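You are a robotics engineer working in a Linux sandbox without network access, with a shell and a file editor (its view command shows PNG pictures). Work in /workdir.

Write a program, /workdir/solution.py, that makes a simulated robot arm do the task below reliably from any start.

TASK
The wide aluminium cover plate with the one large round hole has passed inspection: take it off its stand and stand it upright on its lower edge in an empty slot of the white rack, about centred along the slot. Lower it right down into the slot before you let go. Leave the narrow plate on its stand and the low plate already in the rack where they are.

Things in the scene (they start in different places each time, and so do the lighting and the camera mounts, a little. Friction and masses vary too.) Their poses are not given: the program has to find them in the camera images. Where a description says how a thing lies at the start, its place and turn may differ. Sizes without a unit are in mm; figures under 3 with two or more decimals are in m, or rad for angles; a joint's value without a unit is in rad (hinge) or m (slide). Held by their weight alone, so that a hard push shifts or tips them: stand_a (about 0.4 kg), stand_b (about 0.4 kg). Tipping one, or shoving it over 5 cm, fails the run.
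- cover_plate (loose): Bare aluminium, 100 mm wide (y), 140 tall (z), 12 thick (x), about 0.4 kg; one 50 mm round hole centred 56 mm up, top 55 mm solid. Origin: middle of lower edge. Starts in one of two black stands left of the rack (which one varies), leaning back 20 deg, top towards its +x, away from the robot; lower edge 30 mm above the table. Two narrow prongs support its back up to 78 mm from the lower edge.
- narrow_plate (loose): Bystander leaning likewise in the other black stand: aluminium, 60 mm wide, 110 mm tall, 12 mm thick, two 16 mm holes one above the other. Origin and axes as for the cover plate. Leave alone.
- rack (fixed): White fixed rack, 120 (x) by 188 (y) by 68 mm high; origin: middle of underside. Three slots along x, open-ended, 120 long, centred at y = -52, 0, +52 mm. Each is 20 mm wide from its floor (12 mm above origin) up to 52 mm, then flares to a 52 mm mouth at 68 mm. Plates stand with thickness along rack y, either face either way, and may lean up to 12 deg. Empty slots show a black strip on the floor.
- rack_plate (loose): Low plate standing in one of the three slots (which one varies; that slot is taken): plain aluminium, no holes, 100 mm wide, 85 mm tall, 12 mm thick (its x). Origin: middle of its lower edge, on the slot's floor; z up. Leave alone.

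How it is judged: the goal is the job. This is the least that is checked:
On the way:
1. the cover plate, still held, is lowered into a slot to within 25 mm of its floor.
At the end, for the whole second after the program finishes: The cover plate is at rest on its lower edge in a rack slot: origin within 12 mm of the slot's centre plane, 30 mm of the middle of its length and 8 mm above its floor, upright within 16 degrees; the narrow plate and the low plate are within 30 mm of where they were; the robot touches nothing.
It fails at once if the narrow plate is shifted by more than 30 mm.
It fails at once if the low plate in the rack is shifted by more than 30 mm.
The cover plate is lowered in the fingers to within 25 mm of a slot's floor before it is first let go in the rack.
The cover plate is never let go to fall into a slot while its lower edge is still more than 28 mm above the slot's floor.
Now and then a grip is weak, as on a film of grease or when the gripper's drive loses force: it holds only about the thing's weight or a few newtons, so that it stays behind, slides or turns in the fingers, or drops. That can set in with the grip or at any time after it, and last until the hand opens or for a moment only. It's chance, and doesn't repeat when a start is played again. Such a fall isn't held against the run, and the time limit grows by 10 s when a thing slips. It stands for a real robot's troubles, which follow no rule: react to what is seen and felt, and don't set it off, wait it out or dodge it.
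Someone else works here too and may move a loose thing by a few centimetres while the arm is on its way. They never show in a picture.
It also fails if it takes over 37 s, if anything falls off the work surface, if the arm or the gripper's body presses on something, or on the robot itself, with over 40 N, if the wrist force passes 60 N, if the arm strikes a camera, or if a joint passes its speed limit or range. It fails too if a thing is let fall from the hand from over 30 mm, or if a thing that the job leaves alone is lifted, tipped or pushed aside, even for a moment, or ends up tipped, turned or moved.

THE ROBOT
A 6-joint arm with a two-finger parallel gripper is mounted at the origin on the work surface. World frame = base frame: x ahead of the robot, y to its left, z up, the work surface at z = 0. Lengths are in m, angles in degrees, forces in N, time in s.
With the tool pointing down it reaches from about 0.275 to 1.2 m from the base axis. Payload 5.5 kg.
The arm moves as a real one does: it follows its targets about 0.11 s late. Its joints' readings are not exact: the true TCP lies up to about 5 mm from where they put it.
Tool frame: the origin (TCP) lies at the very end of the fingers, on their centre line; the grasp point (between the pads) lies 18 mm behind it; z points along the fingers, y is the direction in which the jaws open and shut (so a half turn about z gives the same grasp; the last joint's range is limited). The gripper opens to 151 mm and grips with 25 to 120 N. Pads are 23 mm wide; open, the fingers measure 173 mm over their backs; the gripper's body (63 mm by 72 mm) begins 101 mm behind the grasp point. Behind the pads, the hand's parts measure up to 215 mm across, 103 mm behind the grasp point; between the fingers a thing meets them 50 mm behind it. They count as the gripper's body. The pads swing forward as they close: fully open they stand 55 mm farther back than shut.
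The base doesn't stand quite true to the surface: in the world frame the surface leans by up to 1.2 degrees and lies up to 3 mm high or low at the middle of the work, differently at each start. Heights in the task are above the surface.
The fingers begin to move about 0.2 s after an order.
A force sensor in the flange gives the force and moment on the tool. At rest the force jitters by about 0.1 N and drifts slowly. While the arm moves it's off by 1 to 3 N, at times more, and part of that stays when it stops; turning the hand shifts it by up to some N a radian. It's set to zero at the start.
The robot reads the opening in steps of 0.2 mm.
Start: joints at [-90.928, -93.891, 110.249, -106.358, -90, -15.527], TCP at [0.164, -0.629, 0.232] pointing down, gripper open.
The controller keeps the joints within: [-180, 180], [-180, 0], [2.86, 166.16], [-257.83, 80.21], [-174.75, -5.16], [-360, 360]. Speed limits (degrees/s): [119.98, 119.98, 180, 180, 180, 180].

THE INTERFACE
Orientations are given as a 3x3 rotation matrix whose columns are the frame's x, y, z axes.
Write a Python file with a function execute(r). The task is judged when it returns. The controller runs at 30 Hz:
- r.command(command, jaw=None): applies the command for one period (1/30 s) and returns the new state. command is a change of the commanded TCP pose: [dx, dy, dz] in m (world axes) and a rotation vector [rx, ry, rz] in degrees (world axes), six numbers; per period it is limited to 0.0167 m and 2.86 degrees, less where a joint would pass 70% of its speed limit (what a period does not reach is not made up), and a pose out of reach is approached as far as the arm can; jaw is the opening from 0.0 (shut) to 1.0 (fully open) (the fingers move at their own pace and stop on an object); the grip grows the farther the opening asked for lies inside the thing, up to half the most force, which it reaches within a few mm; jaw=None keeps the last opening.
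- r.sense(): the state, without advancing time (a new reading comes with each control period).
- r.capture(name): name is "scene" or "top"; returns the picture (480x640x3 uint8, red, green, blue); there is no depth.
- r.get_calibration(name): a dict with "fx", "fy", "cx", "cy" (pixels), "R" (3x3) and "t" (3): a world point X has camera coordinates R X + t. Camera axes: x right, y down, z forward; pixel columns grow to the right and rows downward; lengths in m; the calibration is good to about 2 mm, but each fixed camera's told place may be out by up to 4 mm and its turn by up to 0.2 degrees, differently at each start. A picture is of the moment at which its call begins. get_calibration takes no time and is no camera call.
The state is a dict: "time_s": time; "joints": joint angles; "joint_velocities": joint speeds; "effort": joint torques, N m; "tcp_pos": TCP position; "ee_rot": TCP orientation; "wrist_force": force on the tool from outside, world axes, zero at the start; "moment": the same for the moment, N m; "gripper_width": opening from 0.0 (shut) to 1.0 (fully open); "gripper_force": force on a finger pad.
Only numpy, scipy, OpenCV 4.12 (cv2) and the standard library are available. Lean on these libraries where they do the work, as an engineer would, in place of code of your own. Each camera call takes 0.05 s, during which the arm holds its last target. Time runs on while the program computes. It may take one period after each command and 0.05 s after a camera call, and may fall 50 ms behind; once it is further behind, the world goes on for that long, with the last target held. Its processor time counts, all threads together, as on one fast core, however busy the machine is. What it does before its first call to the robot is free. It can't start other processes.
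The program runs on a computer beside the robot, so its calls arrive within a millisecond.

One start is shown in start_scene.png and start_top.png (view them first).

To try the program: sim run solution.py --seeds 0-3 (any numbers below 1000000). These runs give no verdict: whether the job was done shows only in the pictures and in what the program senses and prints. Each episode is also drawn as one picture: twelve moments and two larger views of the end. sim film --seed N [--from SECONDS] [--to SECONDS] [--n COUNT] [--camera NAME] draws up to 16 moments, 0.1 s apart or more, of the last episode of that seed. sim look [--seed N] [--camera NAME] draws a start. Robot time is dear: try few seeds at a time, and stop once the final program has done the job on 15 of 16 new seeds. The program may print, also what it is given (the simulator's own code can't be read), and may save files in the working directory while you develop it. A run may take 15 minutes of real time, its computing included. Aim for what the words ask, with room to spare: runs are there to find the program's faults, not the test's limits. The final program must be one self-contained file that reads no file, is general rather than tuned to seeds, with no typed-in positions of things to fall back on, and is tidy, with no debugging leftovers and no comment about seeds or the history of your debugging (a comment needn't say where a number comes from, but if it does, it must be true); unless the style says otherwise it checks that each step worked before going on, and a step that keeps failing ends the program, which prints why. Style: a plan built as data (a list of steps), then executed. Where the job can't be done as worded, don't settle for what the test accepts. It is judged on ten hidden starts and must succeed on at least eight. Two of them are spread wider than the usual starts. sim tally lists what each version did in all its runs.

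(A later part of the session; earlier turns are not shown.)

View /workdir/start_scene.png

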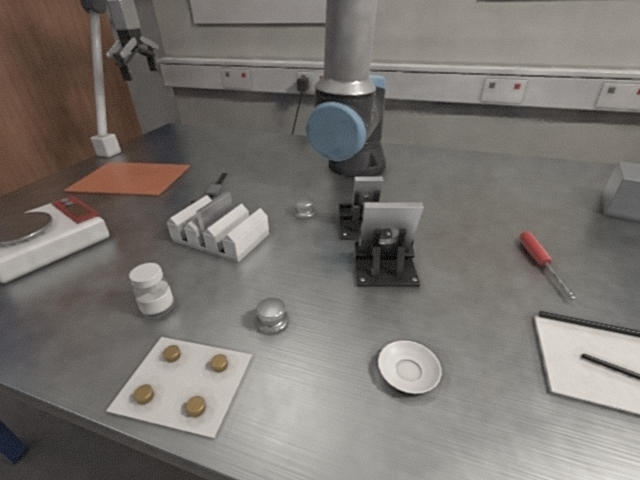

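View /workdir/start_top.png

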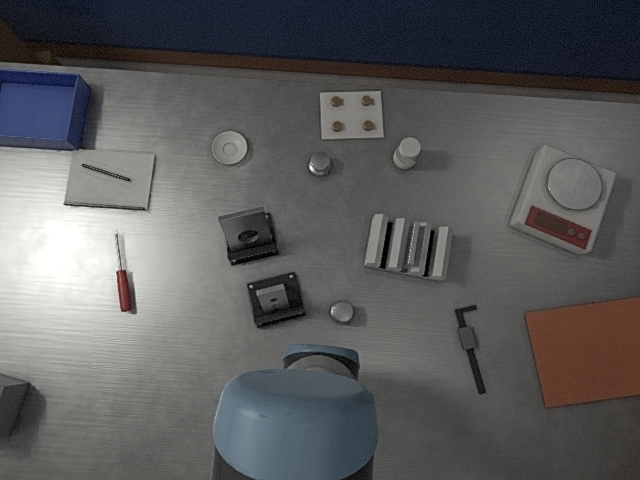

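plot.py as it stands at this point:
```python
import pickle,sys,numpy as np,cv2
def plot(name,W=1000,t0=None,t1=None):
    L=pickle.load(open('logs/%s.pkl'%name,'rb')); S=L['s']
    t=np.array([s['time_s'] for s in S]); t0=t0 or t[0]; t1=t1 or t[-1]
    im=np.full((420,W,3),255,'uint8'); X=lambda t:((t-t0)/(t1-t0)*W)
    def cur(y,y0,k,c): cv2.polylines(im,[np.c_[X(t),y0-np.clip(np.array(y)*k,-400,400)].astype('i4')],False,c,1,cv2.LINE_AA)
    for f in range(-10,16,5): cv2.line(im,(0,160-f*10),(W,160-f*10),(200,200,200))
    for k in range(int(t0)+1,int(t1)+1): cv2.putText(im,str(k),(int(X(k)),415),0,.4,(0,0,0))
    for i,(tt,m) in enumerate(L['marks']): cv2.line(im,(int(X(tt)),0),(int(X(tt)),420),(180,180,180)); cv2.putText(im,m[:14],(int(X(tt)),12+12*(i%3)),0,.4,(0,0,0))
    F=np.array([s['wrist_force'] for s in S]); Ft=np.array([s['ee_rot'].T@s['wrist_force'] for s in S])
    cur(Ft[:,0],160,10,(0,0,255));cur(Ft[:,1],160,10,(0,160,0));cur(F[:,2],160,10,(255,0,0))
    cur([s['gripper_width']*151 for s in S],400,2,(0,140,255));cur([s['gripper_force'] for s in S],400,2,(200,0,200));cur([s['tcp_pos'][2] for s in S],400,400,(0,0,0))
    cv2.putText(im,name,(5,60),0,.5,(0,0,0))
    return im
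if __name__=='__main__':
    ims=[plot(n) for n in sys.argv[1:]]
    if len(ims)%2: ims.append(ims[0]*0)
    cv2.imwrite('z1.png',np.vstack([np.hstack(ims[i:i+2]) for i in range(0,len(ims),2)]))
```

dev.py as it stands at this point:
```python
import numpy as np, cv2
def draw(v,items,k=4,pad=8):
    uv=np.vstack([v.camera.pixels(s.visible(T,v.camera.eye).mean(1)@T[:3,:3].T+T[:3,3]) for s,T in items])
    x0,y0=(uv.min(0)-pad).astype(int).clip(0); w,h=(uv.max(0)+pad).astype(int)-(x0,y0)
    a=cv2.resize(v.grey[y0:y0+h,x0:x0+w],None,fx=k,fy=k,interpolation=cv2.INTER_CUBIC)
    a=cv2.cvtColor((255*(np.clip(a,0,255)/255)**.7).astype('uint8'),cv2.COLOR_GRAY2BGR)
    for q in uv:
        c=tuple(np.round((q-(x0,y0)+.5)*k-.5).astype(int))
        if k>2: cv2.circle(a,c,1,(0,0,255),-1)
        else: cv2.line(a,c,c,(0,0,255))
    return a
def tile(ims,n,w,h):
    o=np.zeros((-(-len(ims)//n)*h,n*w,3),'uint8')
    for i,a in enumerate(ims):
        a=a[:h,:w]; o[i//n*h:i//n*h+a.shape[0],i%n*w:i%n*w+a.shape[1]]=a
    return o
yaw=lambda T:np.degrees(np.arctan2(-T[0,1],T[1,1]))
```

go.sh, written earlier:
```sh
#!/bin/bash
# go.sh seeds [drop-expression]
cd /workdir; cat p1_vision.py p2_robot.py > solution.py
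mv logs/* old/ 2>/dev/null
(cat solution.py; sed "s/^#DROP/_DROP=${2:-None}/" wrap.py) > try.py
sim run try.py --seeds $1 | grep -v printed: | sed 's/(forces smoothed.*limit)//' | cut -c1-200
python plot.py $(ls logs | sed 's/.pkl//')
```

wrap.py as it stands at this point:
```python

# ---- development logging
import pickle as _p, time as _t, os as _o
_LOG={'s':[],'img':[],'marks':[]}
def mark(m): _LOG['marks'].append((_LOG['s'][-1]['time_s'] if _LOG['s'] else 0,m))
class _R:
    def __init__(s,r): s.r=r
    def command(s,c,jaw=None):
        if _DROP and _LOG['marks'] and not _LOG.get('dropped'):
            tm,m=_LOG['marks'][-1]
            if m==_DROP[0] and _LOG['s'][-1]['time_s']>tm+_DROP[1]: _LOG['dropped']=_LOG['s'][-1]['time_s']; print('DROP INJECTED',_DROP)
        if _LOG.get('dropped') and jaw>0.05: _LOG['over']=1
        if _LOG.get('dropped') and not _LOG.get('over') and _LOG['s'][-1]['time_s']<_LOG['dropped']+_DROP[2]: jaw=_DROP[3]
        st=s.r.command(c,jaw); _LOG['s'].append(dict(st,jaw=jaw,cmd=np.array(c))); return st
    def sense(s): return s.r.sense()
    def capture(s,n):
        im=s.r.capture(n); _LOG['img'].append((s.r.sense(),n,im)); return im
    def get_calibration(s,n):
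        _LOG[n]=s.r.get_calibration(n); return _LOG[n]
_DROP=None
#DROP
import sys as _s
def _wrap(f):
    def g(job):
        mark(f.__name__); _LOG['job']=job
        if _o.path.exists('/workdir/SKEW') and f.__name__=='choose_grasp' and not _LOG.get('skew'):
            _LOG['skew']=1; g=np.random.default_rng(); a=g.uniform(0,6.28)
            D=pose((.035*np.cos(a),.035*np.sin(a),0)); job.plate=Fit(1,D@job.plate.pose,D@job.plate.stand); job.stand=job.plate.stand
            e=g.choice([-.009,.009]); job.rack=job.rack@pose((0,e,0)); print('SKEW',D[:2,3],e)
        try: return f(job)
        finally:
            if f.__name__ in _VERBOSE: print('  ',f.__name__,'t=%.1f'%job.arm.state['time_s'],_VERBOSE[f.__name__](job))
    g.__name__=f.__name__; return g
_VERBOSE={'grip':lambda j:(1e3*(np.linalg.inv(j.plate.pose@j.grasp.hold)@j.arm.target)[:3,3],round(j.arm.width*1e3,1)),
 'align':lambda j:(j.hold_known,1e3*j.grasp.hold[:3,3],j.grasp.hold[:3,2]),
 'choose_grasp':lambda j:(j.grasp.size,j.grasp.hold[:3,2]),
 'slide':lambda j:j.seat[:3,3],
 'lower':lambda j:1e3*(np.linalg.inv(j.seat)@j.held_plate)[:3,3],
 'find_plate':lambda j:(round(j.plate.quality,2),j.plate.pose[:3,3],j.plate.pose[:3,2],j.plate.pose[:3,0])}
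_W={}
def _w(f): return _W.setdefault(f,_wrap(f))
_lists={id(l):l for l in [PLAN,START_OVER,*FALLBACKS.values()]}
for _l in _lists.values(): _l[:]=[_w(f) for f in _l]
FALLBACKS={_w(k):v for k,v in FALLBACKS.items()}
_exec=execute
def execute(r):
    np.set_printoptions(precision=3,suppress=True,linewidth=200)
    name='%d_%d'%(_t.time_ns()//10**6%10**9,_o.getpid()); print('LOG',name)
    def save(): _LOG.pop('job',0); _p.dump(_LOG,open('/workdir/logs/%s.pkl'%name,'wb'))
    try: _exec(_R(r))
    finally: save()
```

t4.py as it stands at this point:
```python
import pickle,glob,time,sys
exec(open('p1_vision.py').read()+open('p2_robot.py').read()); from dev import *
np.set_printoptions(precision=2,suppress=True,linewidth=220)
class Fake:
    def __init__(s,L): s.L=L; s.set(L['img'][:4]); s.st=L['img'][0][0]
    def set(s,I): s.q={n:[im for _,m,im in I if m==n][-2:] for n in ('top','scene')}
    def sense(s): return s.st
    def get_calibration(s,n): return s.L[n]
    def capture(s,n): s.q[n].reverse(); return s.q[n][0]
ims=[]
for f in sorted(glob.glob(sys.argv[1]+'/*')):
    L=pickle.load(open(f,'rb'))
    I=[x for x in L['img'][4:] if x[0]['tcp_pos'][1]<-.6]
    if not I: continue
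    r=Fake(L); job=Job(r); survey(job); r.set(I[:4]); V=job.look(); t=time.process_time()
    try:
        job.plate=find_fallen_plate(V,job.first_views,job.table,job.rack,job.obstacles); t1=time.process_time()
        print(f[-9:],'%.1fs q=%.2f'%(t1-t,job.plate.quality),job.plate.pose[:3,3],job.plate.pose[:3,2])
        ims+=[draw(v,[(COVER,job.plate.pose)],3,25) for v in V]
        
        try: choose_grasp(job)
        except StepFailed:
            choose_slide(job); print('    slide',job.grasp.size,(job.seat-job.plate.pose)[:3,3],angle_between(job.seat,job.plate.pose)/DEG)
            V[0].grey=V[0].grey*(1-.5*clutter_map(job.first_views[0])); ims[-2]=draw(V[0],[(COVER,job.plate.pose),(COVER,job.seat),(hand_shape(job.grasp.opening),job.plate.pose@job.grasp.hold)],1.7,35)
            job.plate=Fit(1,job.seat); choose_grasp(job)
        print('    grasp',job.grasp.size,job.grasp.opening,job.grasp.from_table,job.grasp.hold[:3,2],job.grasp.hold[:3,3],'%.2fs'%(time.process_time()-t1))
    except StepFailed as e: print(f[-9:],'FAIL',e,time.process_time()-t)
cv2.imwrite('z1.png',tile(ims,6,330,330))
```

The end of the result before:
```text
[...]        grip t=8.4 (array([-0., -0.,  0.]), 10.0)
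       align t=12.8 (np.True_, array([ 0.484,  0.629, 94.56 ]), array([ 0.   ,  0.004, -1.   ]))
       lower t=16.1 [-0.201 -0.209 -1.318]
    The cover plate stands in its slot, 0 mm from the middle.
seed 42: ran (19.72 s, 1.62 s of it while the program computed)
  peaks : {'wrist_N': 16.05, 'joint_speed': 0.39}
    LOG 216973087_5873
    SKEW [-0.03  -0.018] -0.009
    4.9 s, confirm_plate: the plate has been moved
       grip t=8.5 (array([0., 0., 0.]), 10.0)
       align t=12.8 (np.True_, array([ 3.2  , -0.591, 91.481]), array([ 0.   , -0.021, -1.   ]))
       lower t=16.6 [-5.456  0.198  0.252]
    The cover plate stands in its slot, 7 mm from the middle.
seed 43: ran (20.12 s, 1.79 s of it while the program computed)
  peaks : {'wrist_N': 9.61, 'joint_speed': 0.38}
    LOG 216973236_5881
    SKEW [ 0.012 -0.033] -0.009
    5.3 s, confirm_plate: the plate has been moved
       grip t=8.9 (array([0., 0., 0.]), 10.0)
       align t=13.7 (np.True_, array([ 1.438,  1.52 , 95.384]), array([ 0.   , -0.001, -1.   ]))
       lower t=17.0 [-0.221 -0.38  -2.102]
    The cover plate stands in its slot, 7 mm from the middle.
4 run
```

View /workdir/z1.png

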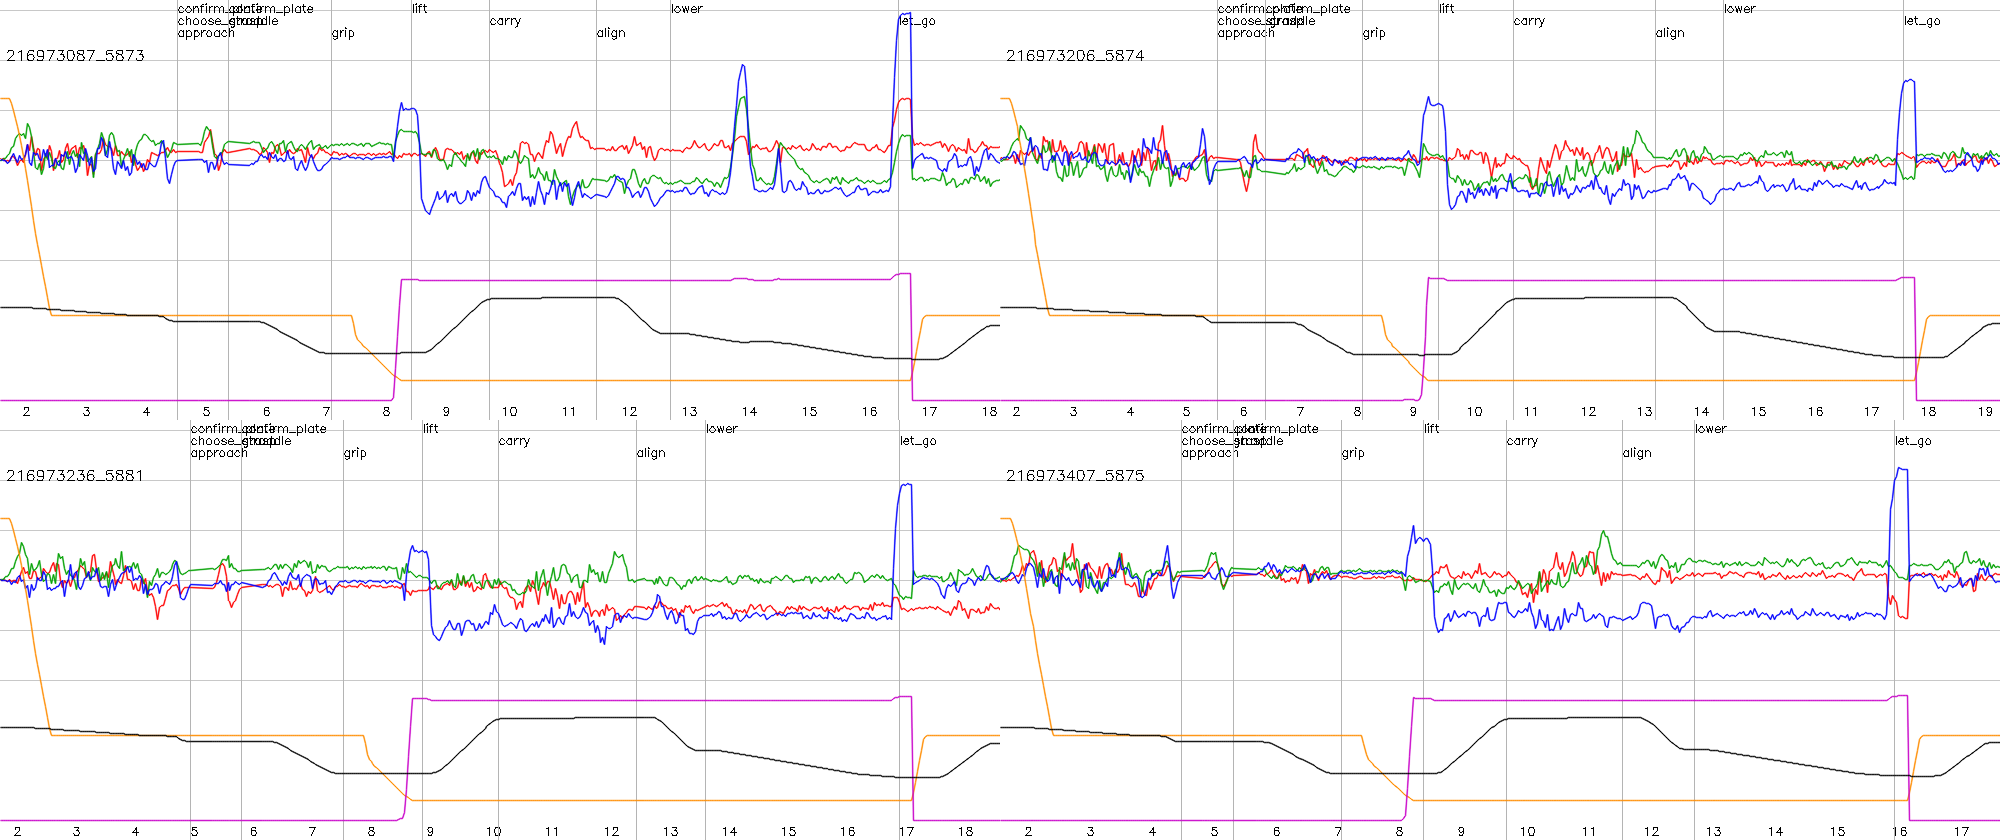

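```bash
cd /workdir; sed -i 's/g.choice(\[-.009,.009\])/.008/' wrap.py; touch SKEW; ./go.sh 41-42 | grep -v -e drawn -e choose_grasp; rm SKEW; mkdir -p keep; cp logs/* keep/
./go.sh 44-51 "[('lift',0.55,9,0.0801),('lift',0.9,9,0.0805),('carry',0.6,0.07,0.081),('carry',0.6,0.1,0.081),('lower',0.0,9,0.081),('lower',0.7,9,0.0805),('lower',0.5,0.07,0.081),('align',0.3,0.07,0.081)][len(_o.listdir('\/workdir\/ctr')) if not open('\/workdir\/ctr\/%d'%_o.getpid(),'w').close() else 0-1] if 0 else [('lift',0.55,9,0.0801),('lift',0.9,9,0.0805),('carry',0.6,0.07,0.081),('carry',0.6,0.1,0.081),('lower',0.0,9,0.081),('lower',0.7,9,0.0805),('lower',0.5,0.07,0.081),('align',0.3,0.07,0.081)][_o.urandom(1)[0]%8]" | grep -v -e drawn -e choose_grasp; cp keep/* logs/;  python plot.py $(ls logs | sed 's/.pkl//')
```

View /workdir/z1.png

```text
seed 41: ran (20.92 s, 1.56 s of it while the program computed)
  peaks : {'wrist_N': 13.06, 'joint_speed': 0.47}
    LOG 217070604_12014
    SKEW [-0.033 -0.012] 0.008
    4.8 s, confirm_plate: the plate has been moved
       grip t=8.4 (array([ 0.,  0., -0.]), 10.0)
       align t=12.8 (np.True_, array([-1.021,  1.363, 94.638]), array([ 0.   ,  0.004, -1.   ]))
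       lower t=17.8 [-10.752  -0.317  -1.451]
    The cover plate stands in its slot, 4 mm from the middle.
seed 42: ran (19.61 s, 1.57 s of it while the program computed)
  peaks : {'wrist_N': 9.73, 'joint_speed': 0.37}
    LOG 217070593_12013
    SKEW [ 0.032 -0.015] 0.008
    5.0 s, confirm_plate: the plate has been moved
       grip t=8.5 (array([ 0., -0.,  0.]), 10.0)
       align t=12.8 (np.True_, array([ 3.283, -0.601, 91.382]), array([ 0.   , -0.022, -1.   ]))
       lower t=16.5 [4.071 0.209 0.614]
    The cover plate stands in its slot, 1 mm from the middle.
2 run
seed 44: ran (19.56 s, 1.59 s of it while the program computed)
  peaks : {'wrist_N': 9.49, 'joint_speed': 0.41}
    LOG 217128084_14504
       grip t=8.0 (array([ 0.003,  0.069, -0.188]), 10.0)
       align t=12.9 (np.True_, array([ 0.566,  0.934, 95.79 ]), array([ 0.   , -0.002, -1.   ]))
    DROP INJECTED ('lower', 0.7, 9, 0.0805)
       lower t=16.3 [-1.18  -0.67  -2.048]
    The cover plate stands in its slot, 2 mm from the middle.
seed 45: ran (27.57 s, 2.08 s of it while the program computed)
  peaks : {'wrist_N': 9.45, 'joint_speed': 0.54}
    LOG 217128853_14502
       grip t=8.1 (array([0., 0., 0.]), 10.0)
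    DROP INJECTED ('lift', 0.55, 9, 0.0801)
    9.0 s, lift: the grip is weak
       find_plate t=13.1 (np.float64(0.93), array([0.534, 0.089, 0.032]), array([ 0.342, -0.036,  0.939]), array([ 0.935, -0.088, -0.344]))
       grip t=16.9 (array([ 0., -0.,  0.]), 10.0)
       align t=21.3 (np.True_, array([-1.609,  0.719, 94.781]), array([ 0.,  0., -1.]))
       lower t=24.5 [-0.13  -0.326 -0.928]
    The cover plate stands in its slot, 0 mm from the middle.
seed 46: ran (33.61 s, 2.14 s of it while the program computed)
  peaks : {'wrist_N': 10.47, 'joint_speed': 0.37}
    LOG 217128679_14503
       grip t=7.9 (array([0., 0., 0.]), 10.0)
       align t=12.2 (np.True_, array([ 2.242,  4.38 , 95.209]), array([ 0.   ,  0.017, -1.   ]))
    DROP INJECTED ('lower', 0.7, 9, 0.0805)
       lower t=13.9 [13.801 11.576 -6.735]
    15.8 s, confirm_result: the plate is not seated in the middle of its slot
       find_plate t=18.5 (np.float64(0.73), array([ 0.511, -0.13 ,  0.011]), array([0.002, 0.013, 1.   ]), array([ 0.153,  0.988, -0.013]))
       grip t=24.2 (array([0., 0., 0.]), 10.0)
       align t=27.3 (np.True_, array([-2.654, -0.046, 89.208]), array([ 0.  ,  0.01, -1.  ]))
       lower t=30.4 [-0.224 -0.399 -0.082]
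    The cover plate stands in its slot, 1 mm from the middle.
seed 47: stopped at 37.00 s: out of time (37.0 s, 2.36 s of it while the program computed)
  peaks : {'wrist_N': 11.22, 'joint_speed': 0.42}
    LOG 217128121_14507
       grip t=7.7 (array([ 0.001, -3.005, -0.188]), 10.0)
    DROP INJECTED ('lift', 0.9, 9, 0.0805)
       align t=11.9 (np.False_, array([ -4.617, -20.126,  84.221]), array([ 0.   , -0.475, -0.88 ]))
       lower t=17.9 [10.729  0.03  22.8  ]
    17.9 s, lower: the plate slipped out of the fingers
       find_plate t=19.4 (np.float64(0.65), array([0.452, 0.048, 0.03 ]), array([ 0.289, -0.176,  0.941]), array([ 0.796, -0.502, -0.338]))
       grip t=24.6 (array([-0.,  0.,  0.]), 0.0)
    24.6 s, grip: the fingers did not close on the plate
       find_plate t=29.2 (np.float64(0.7), array([0.455, 0.053, 0.03 ]), array([ 0.289, -0.175,  0.941]), array([ 0.798, -0.5  , -0.338]))
       grip t=35.5 (array([ 0.,  0., -0.]), 0.0)
    35.5 s, grip: the fingers did not close on the plate
       find_plate t=37.0 (np.float64(0.7), array([0.455, 0.053, 0.03 ]), array([ 0.289, -0.175,  0.941]), array([ 0.798, -0.5  , -0.338]))
seed 48: ran (18.77 s, 1.51 s of it while the program computed)
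  peaks : {'wrist_N': 13.69, 'joint_speed': 0.47}
    LOG 217178450_17845
       grip t=7.9 (array([ 0.008,  0.208, -0.563]), 10.0)
    DROP INJECTED ('carry', 0.6, 0.1, 0.081)
       align t=12.4 (np.True_, array([-0.242,  2.652, 99.868]), array([ 0.   , -0.004, -1.   ]))
       lower t=15.7 [-0.601 -0.404 -1.774]
    The cover plate stands in its slot, 1 mm from the middle.
seed 49: ran (18.41 s, 1.64 s of it while the program computed)
  peaks : {'wrist_N': 8.27, 'joint_speed': 0.38}
    LOG 217201792_19413
       grip t=7.8 (array([ 0. , -1.2,  0. ]), 10.0)
    DROP INJECTED ('carry', 0.6, 0.07, 0.081)
       align t=12.0 (np.True_, array([  2.41 ,   2.725, 117.617]), array([ 0.   , -0.031, -1.   ]))
       lower t=15.3 [ 0.317  0.046 -1.81 ]
    The cover plate stands in its slot, 1 mm from the middle.
seed 50: ran (19.03 s, 1.57 s of it while the program computed)
  peaks : {'wrist_N': 6.98, 'joint_speed': 0.52}
    LOG 217212769_20084
       grip t=8.0 (array([ 0.   , -4.069, -0.   ]), 10.0)
    DROP INJECTED ('carry', 0.6, 0.07, 0.081)
       align t=12.3 (np.True_, array([  0.628,  -1.741, 108.751]), array([ 0.  , -0.01, -1.  ]))
       lower t=15.9 [-2.383 -0.359 -4.584]
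    The cover plate stands in its slot, 5 mm from the middle.
seed 51: ran (19.07 s, 1.41 s of it while the program computed)
  peaks : {'wrist_N': 15.23, 'joint_speed': 0.34}
    LOG 217224055_20875
       grip t=8.3 (array([ 0.   , -3.073,  0.   ]), 10.0)
    DROP INJECTED ('carry', 0.6, 0.07, 0.081)
       align t=12.8 (np.True_, array([  3.613,   2.447, 113.262]), array([ 0.   ,  0.004, -1.   ]))
       lower t=15.9 [0.596 0.561 0.343]
    The cover plate stands in its slot, 3 mm from the middle.
8 run
```

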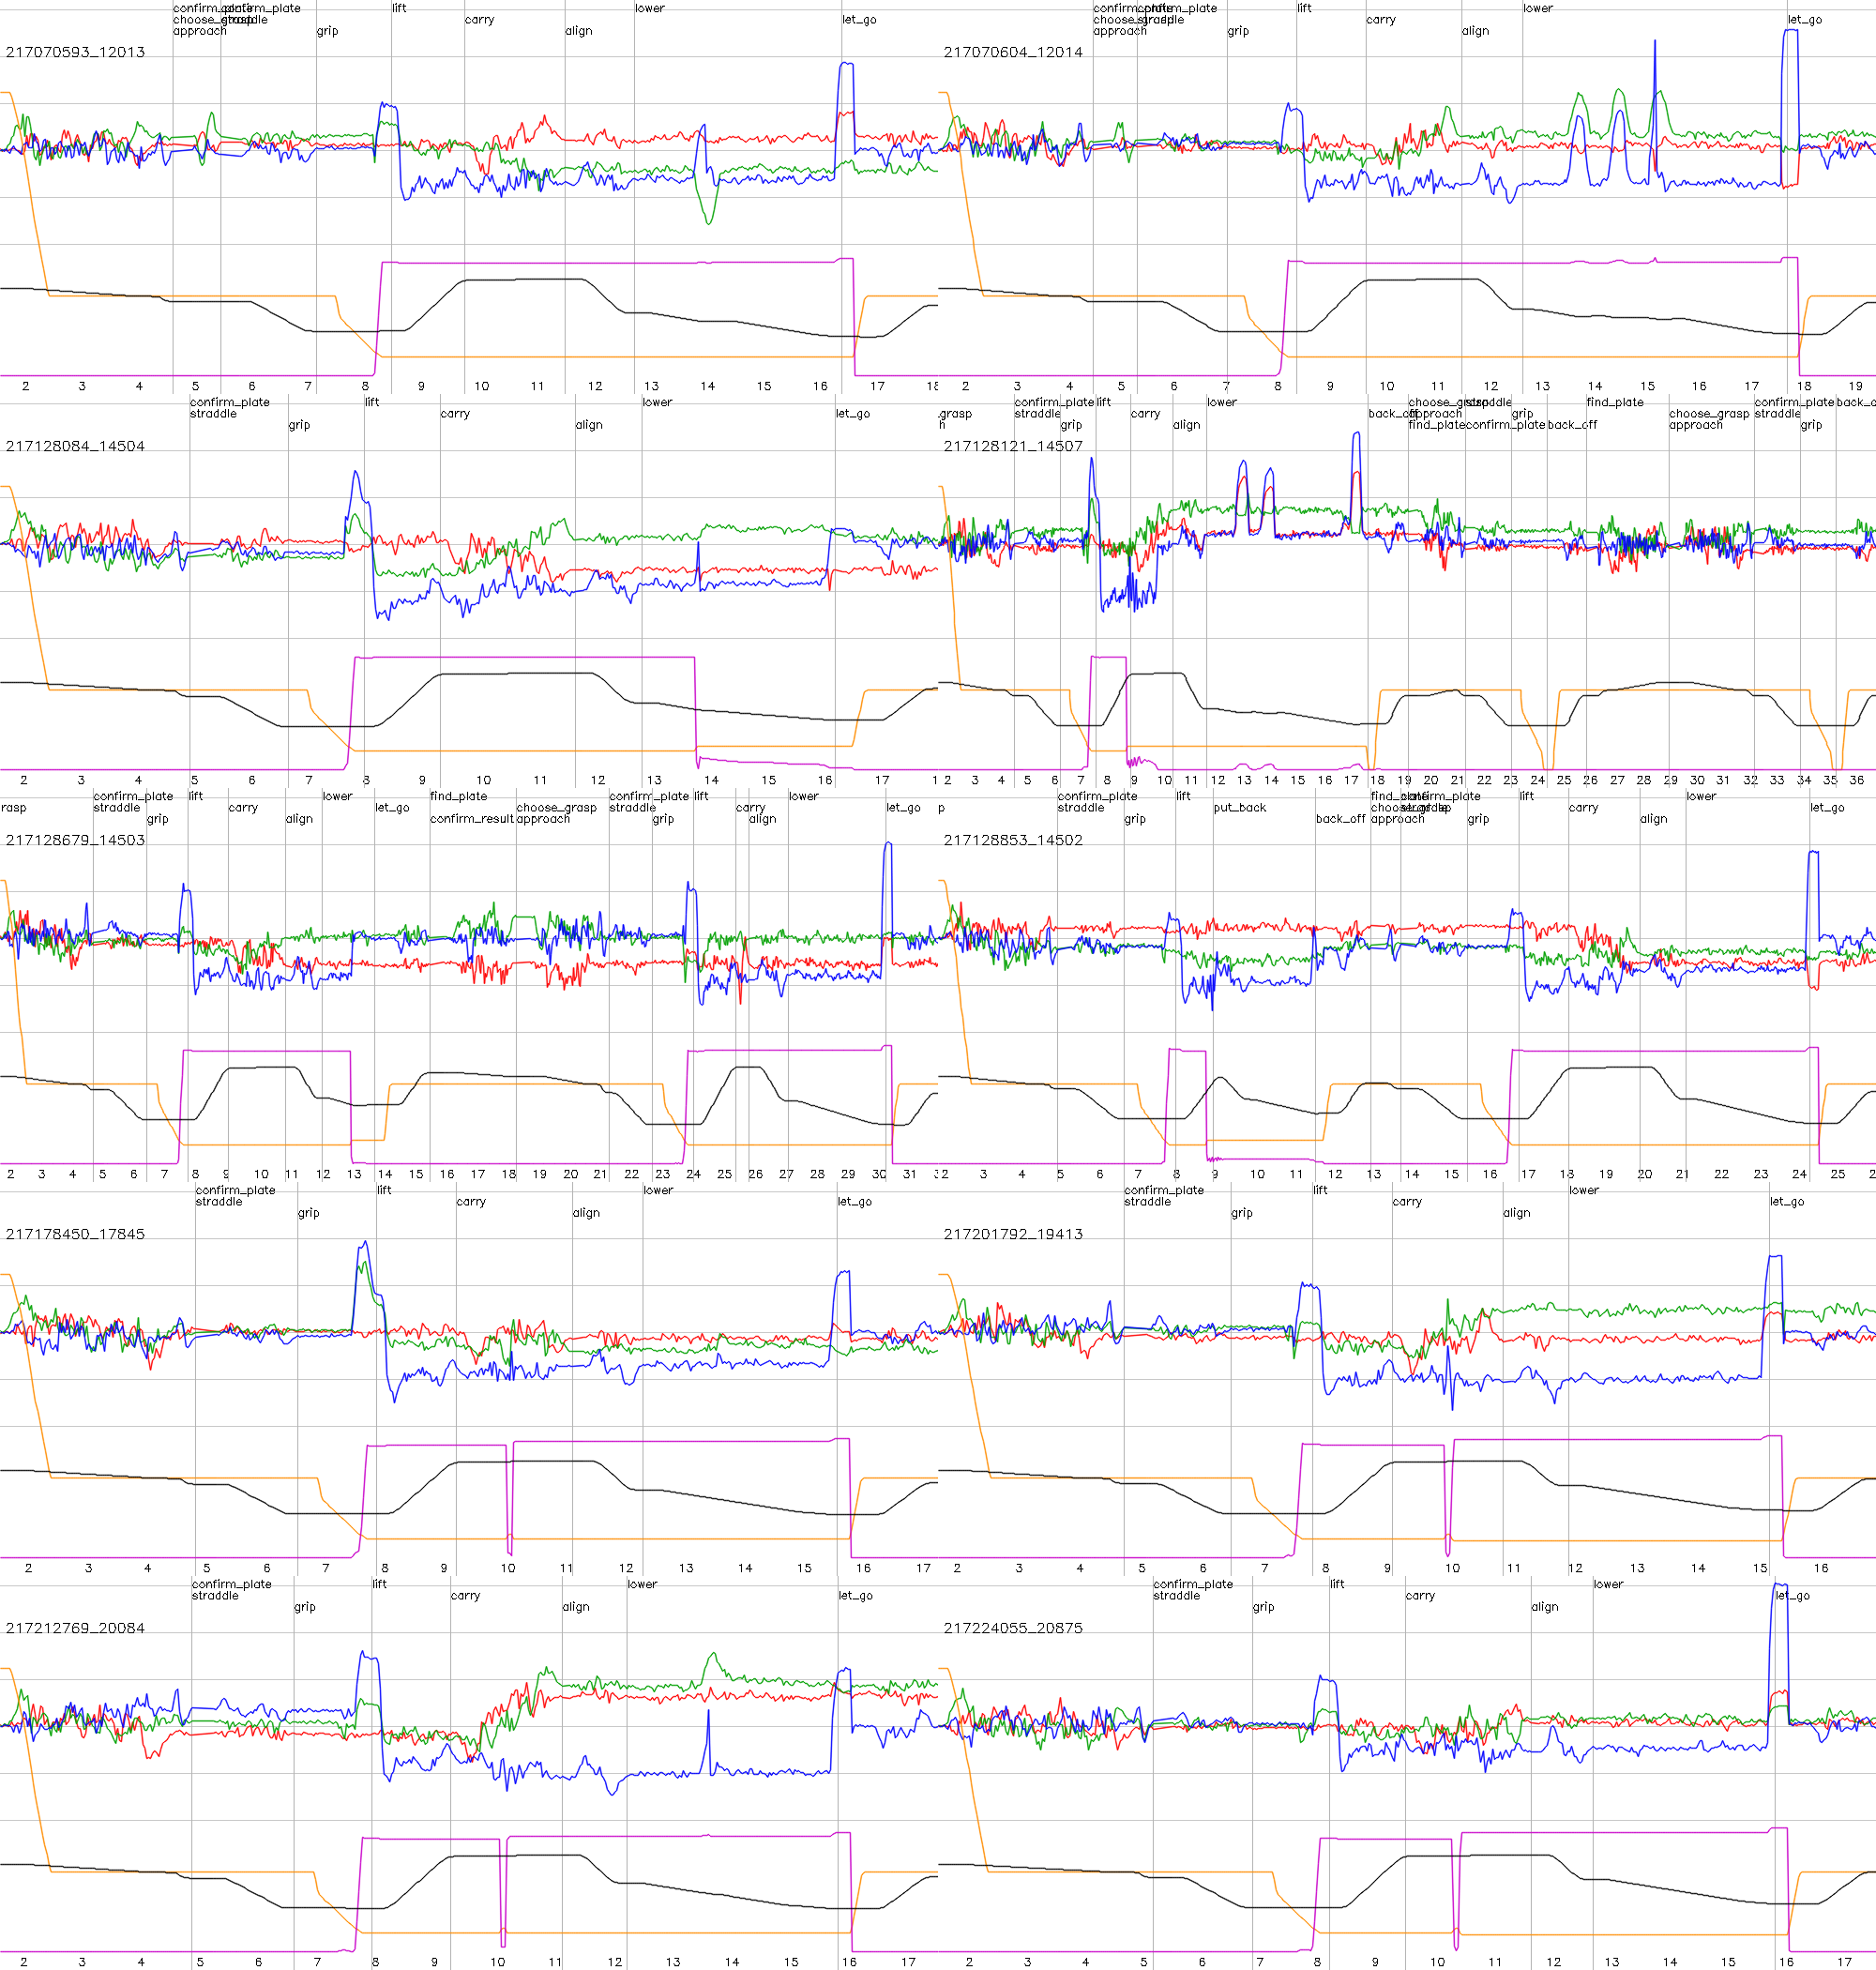

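```bash
cd /workdir; cat > t6.py <<'E'
import pickle,glob,time,sys
exec(open('p1_vision.py').read()+open('p2_robot.py').read()); from dev import *
np.set_printoptions(precision=2,suppress=True,linewidth=220)
exec(open('t4.py').read().split('ims=[]')[0].split('linewidth=220)')[1])
TOPP=Shape([box(-6,6,-50,50,0,140)]); TOPP.pieces=TOPP.pieces[TOPP.pieces[:,:,2].min(1)>.09]
ims=[];rows=[]
for f in sorted(glob.glob('logs/*'))+sorted(glob.glob('old/216*'))[:30]:
    L=pickle.load(open(f,'rb')); I=L['img']; r=Fake(L); job=Job(r); survey(job)
    for k in range(4,len(I)-3):
        if [x[1] for x in I[k:k+4]]==['top','top','scene','scene']:
            r.set(I[k:k+4]); V=job.look(); fit=fit_on_stand(COVER,V,job.stand,56*MM,20*DEG)
            t=I[k][0]['time_s']; gone=any(m=='carry' and tm<t for tm,m in L['marks'])
            o=[(STAND,fit.stand)]
            rows.append((gone,clearest(COVER,V,fit.pose,o),clearest(TOPP,V,fit.pose,o),clearest(HOLE,V,fit.pose,[(COVER,fit.pose)]+o),fit.quality))
            if gone and rows[-1][1]>.55: print(f,t,np.array(rows[-1])); ims+=[draw(v,[(COVER,fit.pose)],3,30) for v in V]
R=np.array(rows)
for g in (0,1): print(g,(R[:,0]==g).sum(),R[R[:,0]==g].min(0),R[R[:,0]==g].max(0))
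cv2.imwrite('z1.png',tile(ims[:12],6,330,380))
E
OMP_NUM_THREADS=1 python t6.py
```

View /workdir/z1.png

```text
logs/217128121_14507.pkl 19.4667 [1.   0.63 0.81 0.24 0.65]
logs/217128121_14507.pkl 21.6333 [1.   0.62 0.44 0.08 0.67]
logs/217128121_14507.pkl 26.1917 [1.   0.6  0.41 0.1  0.67]
logs/217128121_14507.pkl 29.2833 [1.   0.72 0.68 0.11 0.7 ]
logs/217128121_14507.pkl 32.4917 [1.   0.62 0.4  0.17 0.68]
0 46 [0.   0.8  0.75 0.68 0.49] [0.   1.34 1.59 1.44 0.99]
1 49 [ 1.    0.07 -0.02 -0.04  0.48] [1.   0.72 0.81 0.5  0.7 ]
```

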